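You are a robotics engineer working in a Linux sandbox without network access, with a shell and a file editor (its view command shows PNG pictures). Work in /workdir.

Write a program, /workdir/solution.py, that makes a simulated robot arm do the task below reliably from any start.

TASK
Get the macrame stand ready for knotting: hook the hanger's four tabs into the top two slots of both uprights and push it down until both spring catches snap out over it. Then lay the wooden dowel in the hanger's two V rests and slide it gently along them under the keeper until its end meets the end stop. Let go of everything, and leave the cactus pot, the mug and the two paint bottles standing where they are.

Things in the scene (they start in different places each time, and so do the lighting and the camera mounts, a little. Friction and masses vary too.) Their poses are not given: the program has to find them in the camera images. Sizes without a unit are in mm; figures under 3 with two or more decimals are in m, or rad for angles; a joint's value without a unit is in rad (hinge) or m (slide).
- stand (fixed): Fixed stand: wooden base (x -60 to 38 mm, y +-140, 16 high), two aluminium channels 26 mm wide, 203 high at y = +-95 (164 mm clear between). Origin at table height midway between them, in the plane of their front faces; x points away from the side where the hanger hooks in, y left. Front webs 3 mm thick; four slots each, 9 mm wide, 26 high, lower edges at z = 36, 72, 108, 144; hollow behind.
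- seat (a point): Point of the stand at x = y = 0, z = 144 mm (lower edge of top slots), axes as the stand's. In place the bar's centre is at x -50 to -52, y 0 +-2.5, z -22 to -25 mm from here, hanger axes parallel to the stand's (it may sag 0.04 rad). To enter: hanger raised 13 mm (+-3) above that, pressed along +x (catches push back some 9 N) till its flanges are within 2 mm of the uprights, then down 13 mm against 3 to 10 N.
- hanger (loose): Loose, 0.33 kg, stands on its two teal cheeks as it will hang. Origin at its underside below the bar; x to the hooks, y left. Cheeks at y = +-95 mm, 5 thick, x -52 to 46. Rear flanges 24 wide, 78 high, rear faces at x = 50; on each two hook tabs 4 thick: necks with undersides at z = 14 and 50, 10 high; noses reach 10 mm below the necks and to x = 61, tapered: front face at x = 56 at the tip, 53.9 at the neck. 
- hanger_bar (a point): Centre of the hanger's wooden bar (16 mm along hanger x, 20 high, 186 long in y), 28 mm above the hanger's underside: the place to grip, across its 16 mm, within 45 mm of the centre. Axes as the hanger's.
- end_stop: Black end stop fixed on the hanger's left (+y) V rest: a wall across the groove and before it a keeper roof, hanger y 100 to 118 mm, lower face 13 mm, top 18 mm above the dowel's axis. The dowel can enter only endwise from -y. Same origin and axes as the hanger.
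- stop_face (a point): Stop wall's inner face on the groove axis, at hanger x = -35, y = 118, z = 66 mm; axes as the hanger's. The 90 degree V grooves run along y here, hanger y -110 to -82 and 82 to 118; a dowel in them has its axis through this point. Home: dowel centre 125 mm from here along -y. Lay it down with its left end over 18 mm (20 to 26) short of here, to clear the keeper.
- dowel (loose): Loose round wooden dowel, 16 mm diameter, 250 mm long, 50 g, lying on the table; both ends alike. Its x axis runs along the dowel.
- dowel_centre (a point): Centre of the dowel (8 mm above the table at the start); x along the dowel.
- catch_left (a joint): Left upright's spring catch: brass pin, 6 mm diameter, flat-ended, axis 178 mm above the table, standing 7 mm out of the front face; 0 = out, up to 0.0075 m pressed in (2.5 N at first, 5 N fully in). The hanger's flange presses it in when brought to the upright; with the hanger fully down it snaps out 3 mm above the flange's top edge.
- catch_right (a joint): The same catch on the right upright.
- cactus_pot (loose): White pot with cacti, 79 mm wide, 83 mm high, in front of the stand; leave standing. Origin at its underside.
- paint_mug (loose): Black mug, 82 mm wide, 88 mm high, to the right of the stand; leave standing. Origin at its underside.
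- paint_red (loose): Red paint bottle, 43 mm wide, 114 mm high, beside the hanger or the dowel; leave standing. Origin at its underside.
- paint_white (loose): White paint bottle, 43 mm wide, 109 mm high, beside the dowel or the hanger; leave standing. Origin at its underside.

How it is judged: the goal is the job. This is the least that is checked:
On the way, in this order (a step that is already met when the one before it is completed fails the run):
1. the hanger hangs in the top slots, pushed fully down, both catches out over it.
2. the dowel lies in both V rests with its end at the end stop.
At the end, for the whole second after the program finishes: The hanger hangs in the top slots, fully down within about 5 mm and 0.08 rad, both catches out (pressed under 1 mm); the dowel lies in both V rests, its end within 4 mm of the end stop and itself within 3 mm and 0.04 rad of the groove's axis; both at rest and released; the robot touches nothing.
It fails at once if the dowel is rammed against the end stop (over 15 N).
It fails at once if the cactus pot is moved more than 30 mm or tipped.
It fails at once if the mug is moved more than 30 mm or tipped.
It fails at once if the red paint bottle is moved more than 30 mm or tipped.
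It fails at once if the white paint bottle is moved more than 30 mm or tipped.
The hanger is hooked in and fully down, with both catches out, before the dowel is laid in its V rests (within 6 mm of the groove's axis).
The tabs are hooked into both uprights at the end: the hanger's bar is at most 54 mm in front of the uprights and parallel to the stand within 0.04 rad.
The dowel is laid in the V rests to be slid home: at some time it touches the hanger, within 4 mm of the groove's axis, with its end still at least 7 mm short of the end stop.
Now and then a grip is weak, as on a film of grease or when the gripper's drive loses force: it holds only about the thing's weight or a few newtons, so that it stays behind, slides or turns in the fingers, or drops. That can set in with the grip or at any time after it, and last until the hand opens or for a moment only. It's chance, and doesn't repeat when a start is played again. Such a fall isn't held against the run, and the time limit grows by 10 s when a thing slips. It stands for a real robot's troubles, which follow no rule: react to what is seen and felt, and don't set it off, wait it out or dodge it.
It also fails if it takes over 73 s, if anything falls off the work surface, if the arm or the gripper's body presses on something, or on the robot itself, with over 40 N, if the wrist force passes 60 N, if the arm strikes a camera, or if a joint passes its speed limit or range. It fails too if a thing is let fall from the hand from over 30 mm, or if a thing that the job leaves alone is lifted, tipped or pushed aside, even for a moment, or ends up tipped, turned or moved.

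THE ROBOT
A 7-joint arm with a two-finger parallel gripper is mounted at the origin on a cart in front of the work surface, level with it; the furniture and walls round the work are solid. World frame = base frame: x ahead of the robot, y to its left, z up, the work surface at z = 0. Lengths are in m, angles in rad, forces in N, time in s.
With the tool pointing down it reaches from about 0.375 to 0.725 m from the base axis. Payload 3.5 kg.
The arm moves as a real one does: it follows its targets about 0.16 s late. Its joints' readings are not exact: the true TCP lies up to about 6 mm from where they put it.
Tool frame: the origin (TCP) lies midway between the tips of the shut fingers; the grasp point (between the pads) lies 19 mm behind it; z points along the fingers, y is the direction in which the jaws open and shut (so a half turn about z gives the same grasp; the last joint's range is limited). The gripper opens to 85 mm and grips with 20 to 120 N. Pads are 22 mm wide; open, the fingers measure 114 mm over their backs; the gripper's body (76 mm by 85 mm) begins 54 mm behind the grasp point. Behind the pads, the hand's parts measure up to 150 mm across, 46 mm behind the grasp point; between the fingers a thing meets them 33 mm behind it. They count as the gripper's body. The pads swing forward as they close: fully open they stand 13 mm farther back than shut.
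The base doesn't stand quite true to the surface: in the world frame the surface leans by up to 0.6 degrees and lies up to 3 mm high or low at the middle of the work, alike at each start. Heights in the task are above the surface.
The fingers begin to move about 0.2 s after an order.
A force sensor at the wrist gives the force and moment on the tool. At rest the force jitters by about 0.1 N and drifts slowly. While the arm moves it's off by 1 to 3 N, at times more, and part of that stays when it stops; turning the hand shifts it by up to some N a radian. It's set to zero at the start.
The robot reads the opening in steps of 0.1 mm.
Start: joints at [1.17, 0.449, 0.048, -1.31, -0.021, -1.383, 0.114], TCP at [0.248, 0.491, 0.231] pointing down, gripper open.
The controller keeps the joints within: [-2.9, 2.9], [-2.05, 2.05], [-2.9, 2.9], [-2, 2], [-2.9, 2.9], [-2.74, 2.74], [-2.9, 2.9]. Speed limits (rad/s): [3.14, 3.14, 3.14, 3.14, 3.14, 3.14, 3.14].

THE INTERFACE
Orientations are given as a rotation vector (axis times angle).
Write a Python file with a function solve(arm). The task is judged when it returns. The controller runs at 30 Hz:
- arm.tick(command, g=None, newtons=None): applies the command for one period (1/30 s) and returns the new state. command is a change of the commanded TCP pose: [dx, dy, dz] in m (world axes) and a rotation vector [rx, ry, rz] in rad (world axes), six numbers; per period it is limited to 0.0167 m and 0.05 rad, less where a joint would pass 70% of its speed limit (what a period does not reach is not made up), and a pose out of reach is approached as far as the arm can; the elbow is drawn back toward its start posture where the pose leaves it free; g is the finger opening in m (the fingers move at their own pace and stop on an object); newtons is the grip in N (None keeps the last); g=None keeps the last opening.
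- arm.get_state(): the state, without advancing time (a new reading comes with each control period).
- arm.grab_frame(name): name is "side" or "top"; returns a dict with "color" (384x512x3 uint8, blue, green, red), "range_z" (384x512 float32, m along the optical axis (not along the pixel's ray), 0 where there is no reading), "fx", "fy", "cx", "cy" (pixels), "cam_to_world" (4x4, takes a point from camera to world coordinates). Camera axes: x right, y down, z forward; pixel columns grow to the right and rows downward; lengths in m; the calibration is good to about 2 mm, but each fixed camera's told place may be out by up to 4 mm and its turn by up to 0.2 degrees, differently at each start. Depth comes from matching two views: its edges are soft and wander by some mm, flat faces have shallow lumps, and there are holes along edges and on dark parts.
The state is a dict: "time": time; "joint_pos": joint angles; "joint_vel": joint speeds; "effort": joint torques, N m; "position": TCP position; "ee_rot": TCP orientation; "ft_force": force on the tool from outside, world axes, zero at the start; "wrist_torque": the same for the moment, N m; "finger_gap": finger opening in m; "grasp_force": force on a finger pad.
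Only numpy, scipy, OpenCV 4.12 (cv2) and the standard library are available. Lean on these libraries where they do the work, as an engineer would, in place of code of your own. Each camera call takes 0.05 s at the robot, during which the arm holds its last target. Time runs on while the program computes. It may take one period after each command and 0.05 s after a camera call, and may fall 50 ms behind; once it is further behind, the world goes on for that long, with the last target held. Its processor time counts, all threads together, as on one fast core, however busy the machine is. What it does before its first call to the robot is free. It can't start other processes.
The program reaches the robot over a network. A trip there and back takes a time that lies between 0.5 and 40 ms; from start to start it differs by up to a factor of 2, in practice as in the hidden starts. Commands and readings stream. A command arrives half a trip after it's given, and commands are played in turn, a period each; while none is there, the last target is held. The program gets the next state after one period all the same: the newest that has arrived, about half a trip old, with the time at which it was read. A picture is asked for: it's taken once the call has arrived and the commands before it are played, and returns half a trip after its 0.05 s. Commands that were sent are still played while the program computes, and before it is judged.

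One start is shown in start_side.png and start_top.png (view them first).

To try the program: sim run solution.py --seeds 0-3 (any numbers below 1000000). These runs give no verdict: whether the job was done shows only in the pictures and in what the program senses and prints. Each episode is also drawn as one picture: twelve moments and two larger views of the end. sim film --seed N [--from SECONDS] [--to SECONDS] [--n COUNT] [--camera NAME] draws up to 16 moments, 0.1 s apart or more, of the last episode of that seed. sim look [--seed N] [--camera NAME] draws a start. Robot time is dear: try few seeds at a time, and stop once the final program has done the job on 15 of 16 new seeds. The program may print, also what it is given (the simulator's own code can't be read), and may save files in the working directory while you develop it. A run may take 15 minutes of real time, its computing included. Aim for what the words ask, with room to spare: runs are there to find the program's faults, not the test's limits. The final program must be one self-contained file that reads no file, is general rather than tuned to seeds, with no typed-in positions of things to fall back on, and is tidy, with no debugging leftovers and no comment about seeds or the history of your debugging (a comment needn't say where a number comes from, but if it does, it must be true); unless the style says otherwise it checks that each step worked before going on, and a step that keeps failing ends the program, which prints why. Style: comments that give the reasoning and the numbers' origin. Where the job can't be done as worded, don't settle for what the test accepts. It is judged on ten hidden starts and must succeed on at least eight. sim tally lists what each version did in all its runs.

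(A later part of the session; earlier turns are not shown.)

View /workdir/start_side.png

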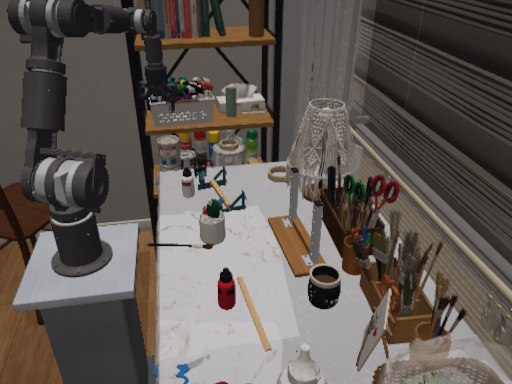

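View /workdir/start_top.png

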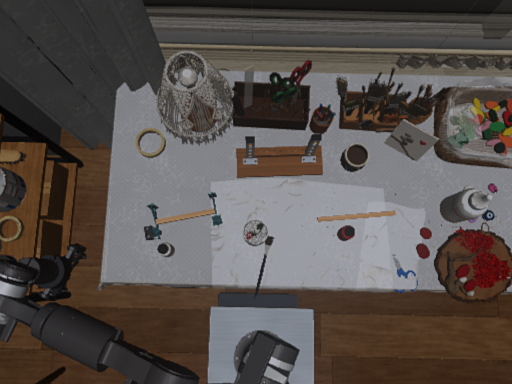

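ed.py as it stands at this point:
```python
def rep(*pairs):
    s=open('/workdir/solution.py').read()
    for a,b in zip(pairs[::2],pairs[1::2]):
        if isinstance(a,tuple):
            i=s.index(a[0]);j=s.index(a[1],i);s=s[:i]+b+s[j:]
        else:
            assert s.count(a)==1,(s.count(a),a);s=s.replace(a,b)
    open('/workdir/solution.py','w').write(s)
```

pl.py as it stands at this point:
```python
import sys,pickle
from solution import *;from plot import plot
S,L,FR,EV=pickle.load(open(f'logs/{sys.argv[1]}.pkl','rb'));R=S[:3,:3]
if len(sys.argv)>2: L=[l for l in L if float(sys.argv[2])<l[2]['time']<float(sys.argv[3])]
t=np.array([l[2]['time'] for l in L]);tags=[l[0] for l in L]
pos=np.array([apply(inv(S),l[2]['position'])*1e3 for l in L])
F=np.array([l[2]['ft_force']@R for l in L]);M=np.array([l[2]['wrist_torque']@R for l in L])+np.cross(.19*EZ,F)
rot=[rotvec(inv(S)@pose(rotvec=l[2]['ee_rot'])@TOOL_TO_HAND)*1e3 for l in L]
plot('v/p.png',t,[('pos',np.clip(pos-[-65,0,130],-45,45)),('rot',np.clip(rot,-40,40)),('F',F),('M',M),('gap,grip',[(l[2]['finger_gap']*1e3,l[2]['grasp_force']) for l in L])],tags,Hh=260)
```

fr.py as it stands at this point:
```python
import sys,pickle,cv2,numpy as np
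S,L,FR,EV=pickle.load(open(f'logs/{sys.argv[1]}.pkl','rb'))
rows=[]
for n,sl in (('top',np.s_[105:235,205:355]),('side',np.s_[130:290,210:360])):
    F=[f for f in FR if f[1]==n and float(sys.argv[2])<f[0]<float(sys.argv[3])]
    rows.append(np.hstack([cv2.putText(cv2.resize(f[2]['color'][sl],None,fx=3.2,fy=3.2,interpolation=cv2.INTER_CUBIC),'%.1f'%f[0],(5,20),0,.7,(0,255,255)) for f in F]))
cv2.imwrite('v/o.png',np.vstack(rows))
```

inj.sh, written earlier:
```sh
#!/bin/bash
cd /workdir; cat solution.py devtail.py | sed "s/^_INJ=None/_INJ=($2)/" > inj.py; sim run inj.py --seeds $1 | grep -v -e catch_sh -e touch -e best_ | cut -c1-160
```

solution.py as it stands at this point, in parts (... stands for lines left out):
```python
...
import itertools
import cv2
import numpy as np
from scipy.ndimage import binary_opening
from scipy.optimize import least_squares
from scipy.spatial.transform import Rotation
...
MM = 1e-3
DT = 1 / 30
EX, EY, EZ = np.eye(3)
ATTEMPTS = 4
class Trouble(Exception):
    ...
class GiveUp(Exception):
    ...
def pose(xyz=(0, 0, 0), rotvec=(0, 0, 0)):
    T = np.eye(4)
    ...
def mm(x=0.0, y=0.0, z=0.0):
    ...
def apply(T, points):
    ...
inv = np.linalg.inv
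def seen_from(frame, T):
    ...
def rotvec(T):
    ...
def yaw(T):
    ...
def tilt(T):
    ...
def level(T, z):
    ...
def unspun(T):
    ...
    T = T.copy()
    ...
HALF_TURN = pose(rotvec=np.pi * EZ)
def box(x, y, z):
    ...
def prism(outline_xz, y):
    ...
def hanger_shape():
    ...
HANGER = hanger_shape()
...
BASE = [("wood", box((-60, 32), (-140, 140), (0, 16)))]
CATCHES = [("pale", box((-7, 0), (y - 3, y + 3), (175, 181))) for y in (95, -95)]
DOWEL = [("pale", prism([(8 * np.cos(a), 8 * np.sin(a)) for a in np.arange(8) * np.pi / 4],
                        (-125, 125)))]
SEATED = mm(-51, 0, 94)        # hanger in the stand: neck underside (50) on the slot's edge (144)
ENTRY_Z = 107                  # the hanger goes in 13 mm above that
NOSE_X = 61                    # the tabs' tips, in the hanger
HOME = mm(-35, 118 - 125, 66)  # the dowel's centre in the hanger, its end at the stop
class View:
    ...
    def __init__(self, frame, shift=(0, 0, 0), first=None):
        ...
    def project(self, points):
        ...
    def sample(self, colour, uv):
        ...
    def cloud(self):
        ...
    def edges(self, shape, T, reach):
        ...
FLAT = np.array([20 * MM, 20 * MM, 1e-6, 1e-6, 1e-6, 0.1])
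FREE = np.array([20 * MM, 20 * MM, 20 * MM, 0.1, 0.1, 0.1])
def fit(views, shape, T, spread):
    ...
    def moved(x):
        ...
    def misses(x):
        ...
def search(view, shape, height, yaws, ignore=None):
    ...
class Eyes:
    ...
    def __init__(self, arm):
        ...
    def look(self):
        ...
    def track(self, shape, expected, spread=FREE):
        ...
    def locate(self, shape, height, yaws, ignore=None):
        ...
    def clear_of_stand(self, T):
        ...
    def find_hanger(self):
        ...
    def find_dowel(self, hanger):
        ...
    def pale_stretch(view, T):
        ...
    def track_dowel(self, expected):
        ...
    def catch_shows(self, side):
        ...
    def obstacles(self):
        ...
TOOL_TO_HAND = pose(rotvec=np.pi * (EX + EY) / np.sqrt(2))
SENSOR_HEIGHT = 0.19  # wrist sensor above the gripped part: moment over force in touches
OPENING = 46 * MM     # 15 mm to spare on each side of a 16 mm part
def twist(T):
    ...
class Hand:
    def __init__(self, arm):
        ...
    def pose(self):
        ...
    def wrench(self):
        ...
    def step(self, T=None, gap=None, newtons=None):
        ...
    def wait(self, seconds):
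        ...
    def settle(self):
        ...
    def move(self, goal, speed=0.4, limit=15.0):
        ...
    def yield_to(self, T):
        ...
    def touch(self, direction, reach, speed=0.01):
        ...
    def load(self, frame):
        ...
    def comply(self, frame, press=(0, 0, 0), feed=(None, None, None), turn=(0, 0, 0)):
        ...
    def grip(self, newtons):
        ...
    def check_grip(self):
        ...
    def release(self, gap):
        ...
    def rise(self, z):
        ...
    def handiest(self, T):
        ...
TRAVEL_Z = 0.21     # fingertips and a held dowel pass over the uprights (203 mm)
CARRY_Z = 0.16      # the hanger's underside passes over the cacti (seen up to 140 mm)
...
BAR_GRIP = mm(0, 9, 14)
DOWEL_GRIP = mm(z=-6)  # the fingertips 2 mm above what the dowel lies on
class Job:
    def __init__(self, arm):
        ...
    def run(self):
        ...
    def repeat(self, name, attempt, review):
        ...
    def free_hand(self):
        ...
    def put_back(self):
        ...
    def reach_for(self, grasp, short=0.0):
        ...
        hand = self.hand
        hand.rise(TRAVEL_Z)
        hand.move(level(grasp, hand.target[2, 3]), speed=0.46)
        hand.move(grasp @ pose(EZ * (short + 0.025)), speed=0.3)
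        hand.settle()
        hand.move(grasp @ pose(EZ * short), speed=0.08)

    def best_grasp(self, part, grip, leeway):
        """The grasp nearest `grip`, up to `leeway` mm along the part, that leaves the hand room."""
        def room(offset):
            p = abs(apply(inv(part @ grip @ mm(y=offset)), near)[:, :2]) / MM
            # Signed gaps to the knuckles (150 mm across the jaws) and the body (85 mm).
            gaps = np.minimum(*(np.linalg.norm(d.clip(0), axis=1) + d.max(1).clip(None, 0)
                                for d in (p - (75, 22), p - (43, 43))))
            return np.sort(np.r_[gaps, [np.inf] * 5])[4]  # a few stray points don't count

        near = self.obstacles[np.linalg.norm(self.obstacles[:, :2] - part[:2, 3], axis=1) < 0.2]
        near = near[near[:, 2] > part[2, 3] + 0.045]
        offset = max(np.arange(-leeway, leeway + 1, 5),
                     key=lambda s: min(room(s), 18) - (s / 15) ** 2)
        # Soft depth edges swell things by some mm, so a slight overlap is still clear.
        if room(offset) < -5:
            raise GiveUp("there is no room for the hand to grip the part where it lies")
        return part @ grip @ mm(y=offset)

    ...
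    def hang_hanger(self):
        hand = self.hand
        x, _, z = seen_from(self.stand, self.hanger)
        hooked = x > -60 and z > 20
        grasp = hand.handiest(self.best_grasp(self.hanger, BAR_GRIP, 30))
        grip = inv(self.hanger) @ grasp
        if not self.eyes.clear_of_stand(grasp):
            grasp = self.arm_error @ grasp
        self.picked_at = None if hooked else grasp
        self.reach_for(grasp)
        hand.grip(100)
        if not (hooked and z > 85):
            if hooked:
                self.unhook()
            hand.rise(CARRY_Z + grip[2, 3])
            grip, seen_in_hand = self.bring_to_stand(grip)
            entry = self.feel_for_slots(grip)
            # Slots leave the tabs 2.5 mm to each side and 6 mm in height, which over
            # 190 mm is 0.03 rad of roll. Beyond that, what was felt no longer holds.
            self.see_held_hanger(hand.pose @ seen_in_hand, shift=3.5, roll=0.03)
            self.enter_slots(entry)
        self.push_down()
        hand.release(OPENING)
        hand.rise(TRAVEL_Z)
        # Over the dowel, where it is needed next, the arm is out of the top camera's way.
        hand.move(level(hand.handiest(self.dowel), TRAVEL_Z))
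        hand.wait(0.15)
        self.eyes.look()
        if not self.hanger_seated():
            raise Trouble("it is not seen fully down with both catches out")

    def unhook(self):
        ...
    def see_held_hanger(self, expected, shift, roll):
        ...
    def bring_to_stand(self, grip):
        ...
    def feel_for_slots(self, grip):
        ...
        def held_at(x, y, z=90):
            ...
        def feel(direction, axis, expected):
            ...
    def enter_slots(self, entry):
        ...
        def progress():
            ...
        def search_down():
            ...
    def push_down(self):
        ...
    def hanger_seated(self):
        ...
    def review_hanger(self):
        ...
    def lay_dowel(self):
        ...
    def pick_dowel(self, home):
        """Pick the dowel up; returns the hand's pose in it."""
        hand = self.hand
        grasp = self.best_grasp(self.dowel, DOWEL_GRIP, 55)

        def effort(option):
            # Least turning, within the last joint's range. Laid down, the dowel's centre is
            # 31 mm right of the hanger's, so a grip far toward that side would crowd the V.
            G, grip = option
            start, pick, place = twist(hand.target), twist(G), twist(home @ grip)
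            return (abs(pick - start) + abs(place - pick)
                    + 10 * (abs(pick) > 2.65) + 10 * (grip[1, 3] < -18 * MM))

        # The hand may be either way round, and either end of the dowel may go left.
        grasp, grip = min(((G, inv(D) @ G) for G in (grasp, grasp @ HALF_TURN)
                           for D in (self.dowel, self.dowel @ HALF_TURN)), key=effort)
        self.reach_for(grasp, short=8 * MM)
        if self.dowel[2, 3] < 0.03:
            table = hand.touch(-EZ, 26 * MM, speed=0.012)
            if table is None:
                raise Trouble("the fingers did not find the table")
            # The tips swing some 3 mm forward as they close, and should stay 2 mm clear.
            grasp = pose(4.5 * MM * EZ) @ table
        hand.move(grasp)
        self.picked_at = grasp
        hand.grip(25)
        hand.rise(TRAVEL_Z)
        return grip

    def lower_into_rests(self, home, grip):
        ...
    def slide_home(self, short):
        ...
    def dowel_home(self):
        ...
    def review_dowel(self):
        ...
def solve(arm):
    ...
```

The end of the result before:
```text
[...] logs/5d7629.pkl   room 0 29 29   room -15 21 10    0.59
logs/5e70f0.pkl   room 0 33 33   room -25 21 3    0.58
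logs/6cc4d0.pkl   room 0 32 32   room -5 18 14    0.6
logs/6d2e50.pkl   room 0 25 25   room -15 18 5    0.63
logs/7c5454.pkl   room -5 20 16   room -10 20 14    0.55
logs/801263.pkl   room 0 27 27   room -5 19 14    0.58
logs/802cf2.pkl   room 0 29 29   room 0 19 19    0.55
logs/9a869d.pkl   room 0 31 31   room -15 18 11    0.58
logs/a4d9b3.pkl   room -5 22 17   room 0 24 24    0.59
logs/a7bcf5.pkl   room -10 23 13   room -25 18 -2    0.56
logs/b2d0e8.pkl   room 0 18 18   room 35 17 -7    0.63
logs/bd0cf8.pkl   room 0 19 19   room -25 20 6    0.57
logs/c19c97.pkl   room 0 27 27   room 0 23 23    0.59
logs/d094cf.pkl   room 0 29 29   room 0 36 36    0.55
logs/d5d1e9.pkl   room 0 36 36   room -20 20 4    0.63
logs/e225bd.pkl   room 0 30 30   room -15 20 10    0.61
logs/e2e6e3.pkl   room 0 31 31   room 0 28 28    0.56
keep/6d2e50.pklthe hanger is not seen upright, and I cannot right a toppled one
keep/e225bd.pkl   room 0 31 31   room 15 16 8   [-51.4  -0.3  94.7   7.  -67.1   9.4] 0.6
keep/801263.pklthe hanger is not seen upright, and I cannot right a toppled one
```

```bash
cd /workdir; python3 - <<'E'
from ed import rep
rep('def best_grasp(self, part, grip, leeway):','def best_grasp(self, part, grip, leeway, enough):',
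'''"""The grasp nearest `grip`, up to `leeway` mm along the part, that leaves the hand room."""''','''"""The grasp near `grip`, up to `leeway` mm along the part, with `enough` mm around the hand."""''',
'min(room(s), 18)','min(room(s), enough)','BAR_GRIP, 30)','BAR_GRIP, leeway=30, enough=12)','DOWEL_GRIP, 55)','DOWEL_GRIP, leeway=55, enough=18)')
E
(./inj.sh 16 "'hang_hanger',4.3,.024,15"; ./inj.sh 11 "'bring_to_stand',0.1,.024,12"; ./inj.sh 13 "'push_down',0.8,.024,12"; ./inj.sh 14 "'enter_slots',1.2,.024,12") | grep -v -e "track ('D"
```

```text
seed 16: ran (15.17 s, 1.28 s of it while the program computed)
  peaks (forces smoothed over 0.04 s; joint_speed as a share of its limit): {'wrist_N': 11.89, 'joint_speed': 0.45}
  printed:
    hooking in the hanger: it has slipped out of the fingers
    stopped: the hanger is not seen upright, and I cannot right a toppled one
    LOG 58394a
      0.0 locate (([431.7, 266. ,   0. ,   0. ,  -0. , 140. ]), 0.62)
      0.0 locate (([ 436.5, -274.3,    8. ,   -0. ,   -0. , 1398.2]), 0.99)
      8.4 track ('H', ([-78.6,  -2.9,  94.9,   5.7, -46. ,   1.8]), ([  4.2,  -2.7,   5.3,   5.9, -46.3,   2.5]), 0.38)
      8.5 INJECT
     13.1 track ('H', ([-38.9, -10.2,  73.2,  24.5,   6.1, -10.7]), ([ 12.1, -10.2, -20.8,  24.5,   6.1, -10.7]), 0.02)
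     13.1 track ('H', ([-136.3,   -5. ,   18.6,   33.8, -461.6,   -7.4]), ([  11.4,    0.1,   18.6,   35.4, -461.5,   -0.5]), 0.26)
     13.1 track ('H', ([-147.6,   -6.4,   10.7,  -14.4,   -9.4,   -6.2]), ([  4.2,  -2.1, -13.3, -14.4,  -9.4,   0.8]), 0.28)
     13.1 track ('H', ([-154.8,    2.7,   54.8,   30.2,   -7. ,   12.4]), ([ 1. ,  6.2,  6.8, 30.2, -6.9, 19.4]), 0.26)
     13.1 track ('H', ([-161.6,    5. ,   82.7,   16.9,   49.5,   25. ]), ([-1.7,  7.7, 10.7, 16.8, 49.5, 32. ]), 0.28)
     13.1 track ('H', ([-161.7,    5.1,   83. ,   17.9,   52.6,   26.9]), ([  2.3,   7.1, -13. ,  17.7,  52.6,  33.9]), 0.28)
     13.1 track ('H', ([-156.4,  -11.2,  123.1, -263.9, -386.7,   16. ]), ([  11.8,   -9.8,    3.1, -262.5, -387.6,   22.9]), 0.23)
     13.1 track ('H', ([-155.8,  -11.1,  124.6, -266.5, -414.5,   20.3]), ([  16.5,  -10.5,  -19.4, -265.1, -415.4,   27.1]), 0.23)
     13.1 track ('H', ([-167.3,  -10.5,  142.9, -306.4, -124.9,  -22.1]), ([   9.1,  -10.7,  -25.1, -305.9, -126. ,  -15.2]), 0.19)
     13.1 locate (([460.4,  -3.4,  83. ,  18.9,  52.2,  -9.2]), 0.28)
seed 16 drawn, picture: /workdir/pics/film_45_16.png
1 run
seed 11: ran (55.16 s, 1.13 s of it while the program computed)
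  peaks (forces smoothed over 0.04 s; joint_speed as a share of its limit): {'wrist_N': 27.27, 'joint_speed': 0.32}
  printed:
    hooking in the hanger: it has slipped out of the fingers
    done: the hanger is hooked in and the dowel is at its stop
    LOG 7c5454
      0.0 locate (([ 432.3, -259.2,   -0. ,   -0. ,   -0. ,  374.3]), 0.55)
      0.0 locate (([429.2, 245.3,   8. ,   0. ,   0. , 654.2]), 1.0)
      7.6 INJECT
     12.7 track ('H', ([-42.7,   5.1,  76.5,  51.1,  -2.8,  87.3]), ([  8.3,   5.1, -17.5,  51.1,  -2.8,  87.3]), 0.02)
     12.7 locate (([ 493. , -226.4,   -0. ,   -0. ,   -0. ,  330. ]), 0.57)
     12.7 locate (([429.3, 245.2,   8. ,   0. ,   0. , 654. ]), 1.0)
     22.3 track ('H', ([-81.8,   5.2,  91.9,  10.4, -43. ,   5.6]), ([  0.7,   5.3,   0.4,  12.1, -40.4,   4.5]), 0.38)
     28.2 track ('H', ([-65.6,   0.3, 110.1,  10.6, -22.7,   8.6]), ([-1. , -0.4,  0.3, -1.8, 16. ,  3.3]), 0.39)
     33.8 track ('H', ([-51.7,  -2.6,  96. ,   4.3, -32.4,   9.2]), ([ -0.7,  -2.6,  -2. ,   4.3, -32.4,   9.2]), 0.39)
     36.6 track ('H', ([-50.3,  -0.9,  95.6,   7.1, -69.6,   4.3]), ([  0.7,  -0.9,   1.6,   7.1, -69.6,   4.3]), 0.58)
     44.5 track_dowel [ 0.91 -2.44  0.  ]
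     47.1 track_dowel [ 1.05 -0.59  0.  ]
     53.7 track_dowel [ 2.63  0.83 -0.19]
seed 11 drawn, picture: /workdir/pics/film_46_11.png
1 run
seed 13: ran (28.92 s, 1.44 s of it while the program computed)
  peaks (forces smoothed over 0.04 s; joint_speed as a share of its limit): {'wrist_N': 36.83, 'joint_speed': 0.35}
  printed:
    hooking in the hanger: it is not seen fully down with both catches out
    stopped: the hanger is not seen upright, and I cannot right a toppled one
    LOG 5e70f0
      0.0 locate (([ 459.9,  297.8,    0. ,    0. ,   -0. , -494.6]), 0.58)
      0.0 locate (([ 430.2, -251.9,    8. ,   -0. ,   -0. , 1405.2]), 1.0)
      8.6 track ('H', ([-69.3,  -5.9,  93.9,  -4.6, -28.3,  -3.9]), ([ 13.4,  -6.6,   3.9,  -4.3, -27.3,  -5.6]), 0.42)
     14.6 track ('H', ([-64. ,  -1.6, 109.8, -10.4, -32.6,  -2.9]), ([ 0.1, -0. , -0. , -5.3, -6.1,  2.1]), 0.41)
     18.3 INJECT
     19.6 track ('H', ([ -50.5,   -2. ,   97.7,   -1.8, -167. ,   -5.6]), ([   0.5,   -2. ,   -0.3,   -1.8, -167. ,   -5.6]), 0.42)
     23.2 track ('H', ([ -44.1,   -2.1,  102.2,   71. , -127.3, -116.4]), ([   6.9,   -2.1,    8.2,   71. , -127.3, -116.4]), 0.09)
     26.9 track ('H', ([ -57. ,    2.5,  101.2,   62.6, -124.1,   17.2]), ([  -6. ,    2.5,    7.2,   62.6, -124.1,   17.2]), 0.09)
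     26.9 track ('H', ([ -97.3,   -3.3,    7. ,  -69.6, -223.7,   57.3]), ([   7.8,    0. ,    7. ,  -75.6, -221.7,    3.3]), 0.31)
     26.9 track ('H', ([-100.7,   -3.1,   23.1,   96.5, -212.6,   71.6]), ([   9.3,    0.7,   -0.9,   90.6, -215.1,   17.5]), 0.3)
     26.9 track ('H', ([-104.5,   -5.1,   47.2, -152.9, -250. ,   58. ]), ([  10.3,   -0.9,   -0.8, -159.6, -245.8,    4. ]), 0.29)
     26.9 track ('H', ([-115.4,  -12. ,   88.5,  -52.1, -169.2,   60.3]), ([   3.9,   -6.9,   16.5,  -56.6, -167.7,    6.1]), 0.31)
     26.9 track ('H', ([-115.8,  -12. ,   89.4,  -46.4, -162.6,   59.7]), ([   8.4,   -6.7,   -6.6,  -50.8, -161.2,    5.6]), 0.31)
     26.9 track ('H', ([-121. ,  -12.8,  115.4, -142.9, -163.4,   47.7]), ([   8.1,   -7. ,   -4.6, -147.3, -159.4,   -6.4]), 0.26)
     26.9 track ('H', ([-124.2,  -13.5,  125.5, -229.7, -125.2,   29.4]), ([   9.8,   -7.3,  -18.5, -233. , -118.9,  -24.6]), 0.25)
     26.9 track ('H', ([-129.9,   -5.9,  178.1,   34.9, -308.1,   67.1]), ([   9.4,    0.7,   10.1,   26.6, -308.9,   13.2]), 0.21)
     26.9 locate (([ 553.8,   29.7,    7. ,  -80.4, -220. ,  -39.7]), 0.31)
seed 13 drawn, picture: /workdir/pics/film_47_13.png
1 run
seed 14: ran (24.71 s, 1.11 s of it while the program computed)
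  peaks (forces smoothed over 0.04 s; joint_speed as a share of its limit): {'wrist_N': 9.4, 'joint_speed': 0.34}
  printed:
    hooking in the hanger: it has slipped out of the fingers
    stopped: the hanger is not seen upright, and I cannot right a toppled one
    LOG d094cf
      0.0 locate (([ 446.1, -298.2,    0. ,   -0. ,   -0. ,  231.5]), 0.54)
      0.0 locate (([ 424.2,  255.3,    8. ,    0. ,    0. , 1419.7]), 1.0)
      9.9 track ('H', ([-77.6,   8.5,  91.8,   8.6, -43.3,   1.2]), ([  4.9,   8.1,   0.2,  10.1, -40.4,   0.3]), 0.4)
     15.8 track ('H', ([-63.9,  -0.4, 109.9,   7.2, -39.1,   2.5]), ([-0.1,  0.4,  0. , -2.1,  0.4,  2.1]), 0.42)
     17.0 INJECT
     22.6 track ('H', ([ -45.5,    4.8,  103.9,  129.6, -353.3,  -28.2]), ([   5.5,    4.8,    9.9,  129.6, -353.3,  -28.2]), 0.05)
     22.6 track ('H', ([-110.3,   -2.3,   10. ,   -9.5,   10.7,  103.7]), ([-2.2,  0.6, 10. , -9.2, 11. , 42.5]), 0.28)
     22.6 track ('H', ([-110.3,   -2.4,   10.1,   -8.5,   10.9,  104.4]), ([  3. ,   0.2, -13.9,  -8.2,  11.1,  43.2]), 0.28)
     22.6 track ('H', ([-119.7,    4.5,   48.5,  -10.2,   15. ,  110.6]), ([-0.8,  7.3,  0.5, -9.7, 15.3, 49.4]), 0.28)
     22.6 track ('H', ([-130. ,  -10.4,   91.9,  -12.4,   81.3,  100.5]), ([-6.7, -7.2, 19.9, -9.9, 81.6, 39.3]), 0.26)
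     22.6 track ('H', ([-129. ,   -9.8,   91. ,   -3.8,    5.8,   67.5]), ([-0.4, -6.9, -5. , -3.6,  6. ,  6.2]), 0.25)
     22.6 track ('H', ([-126.1,  -10.9,  101.1, -144.3, -111.3,   87.9]), ([   7.6,   -8.5,  -18.9, -147.6, -106.8,   26.8]), 0.24)
     22.6 track ('H', ([-132.9,  -11.4,  117.6, -258.8,    1.9,   58.7]), ([   6.1,   -8.9,  -26.4, -258.6,    9.8,   -2.2]), 0.25)
     22.6 track ('H', ([-139.4,   -2.7,  180.1,  -35.8, -263.9,  102.9]), ([   5.3,   -0.1,   12.1,  -43.9, -262.6,   42. ]), 0.21)
     22.6 locate (([526.8,  29.9,  48.5,  -9.7,  15.3,  49.4]), 0.28)
seed 14 drawn, picture: /workdir/pics/film_48_14.png
1 run
```

```bash
cd /workdir; cp logs/58394a.pkl logs/5e70f0.pkl logs/d094cf.pkl keep/; python3 pl.py 5e70f0 16 23; python3 fr.py 5e70f0 14 28; cp v/o.png v/o1.png; python3 fr.py d094cf 14 28; python3 -c "
import cv2,numpy as np
a,b=cv2.imread('v/o1.png'),cv2.imread('v/o.png');b=cv2.copyMakeBorder(b,0,0,0,a.shape[1]-b.shape[1],0);cv2.imwrite('v/o.png',np.vstack([a,b]))"
```

View /workdir/v/o.png

View /workdir/v/p.png

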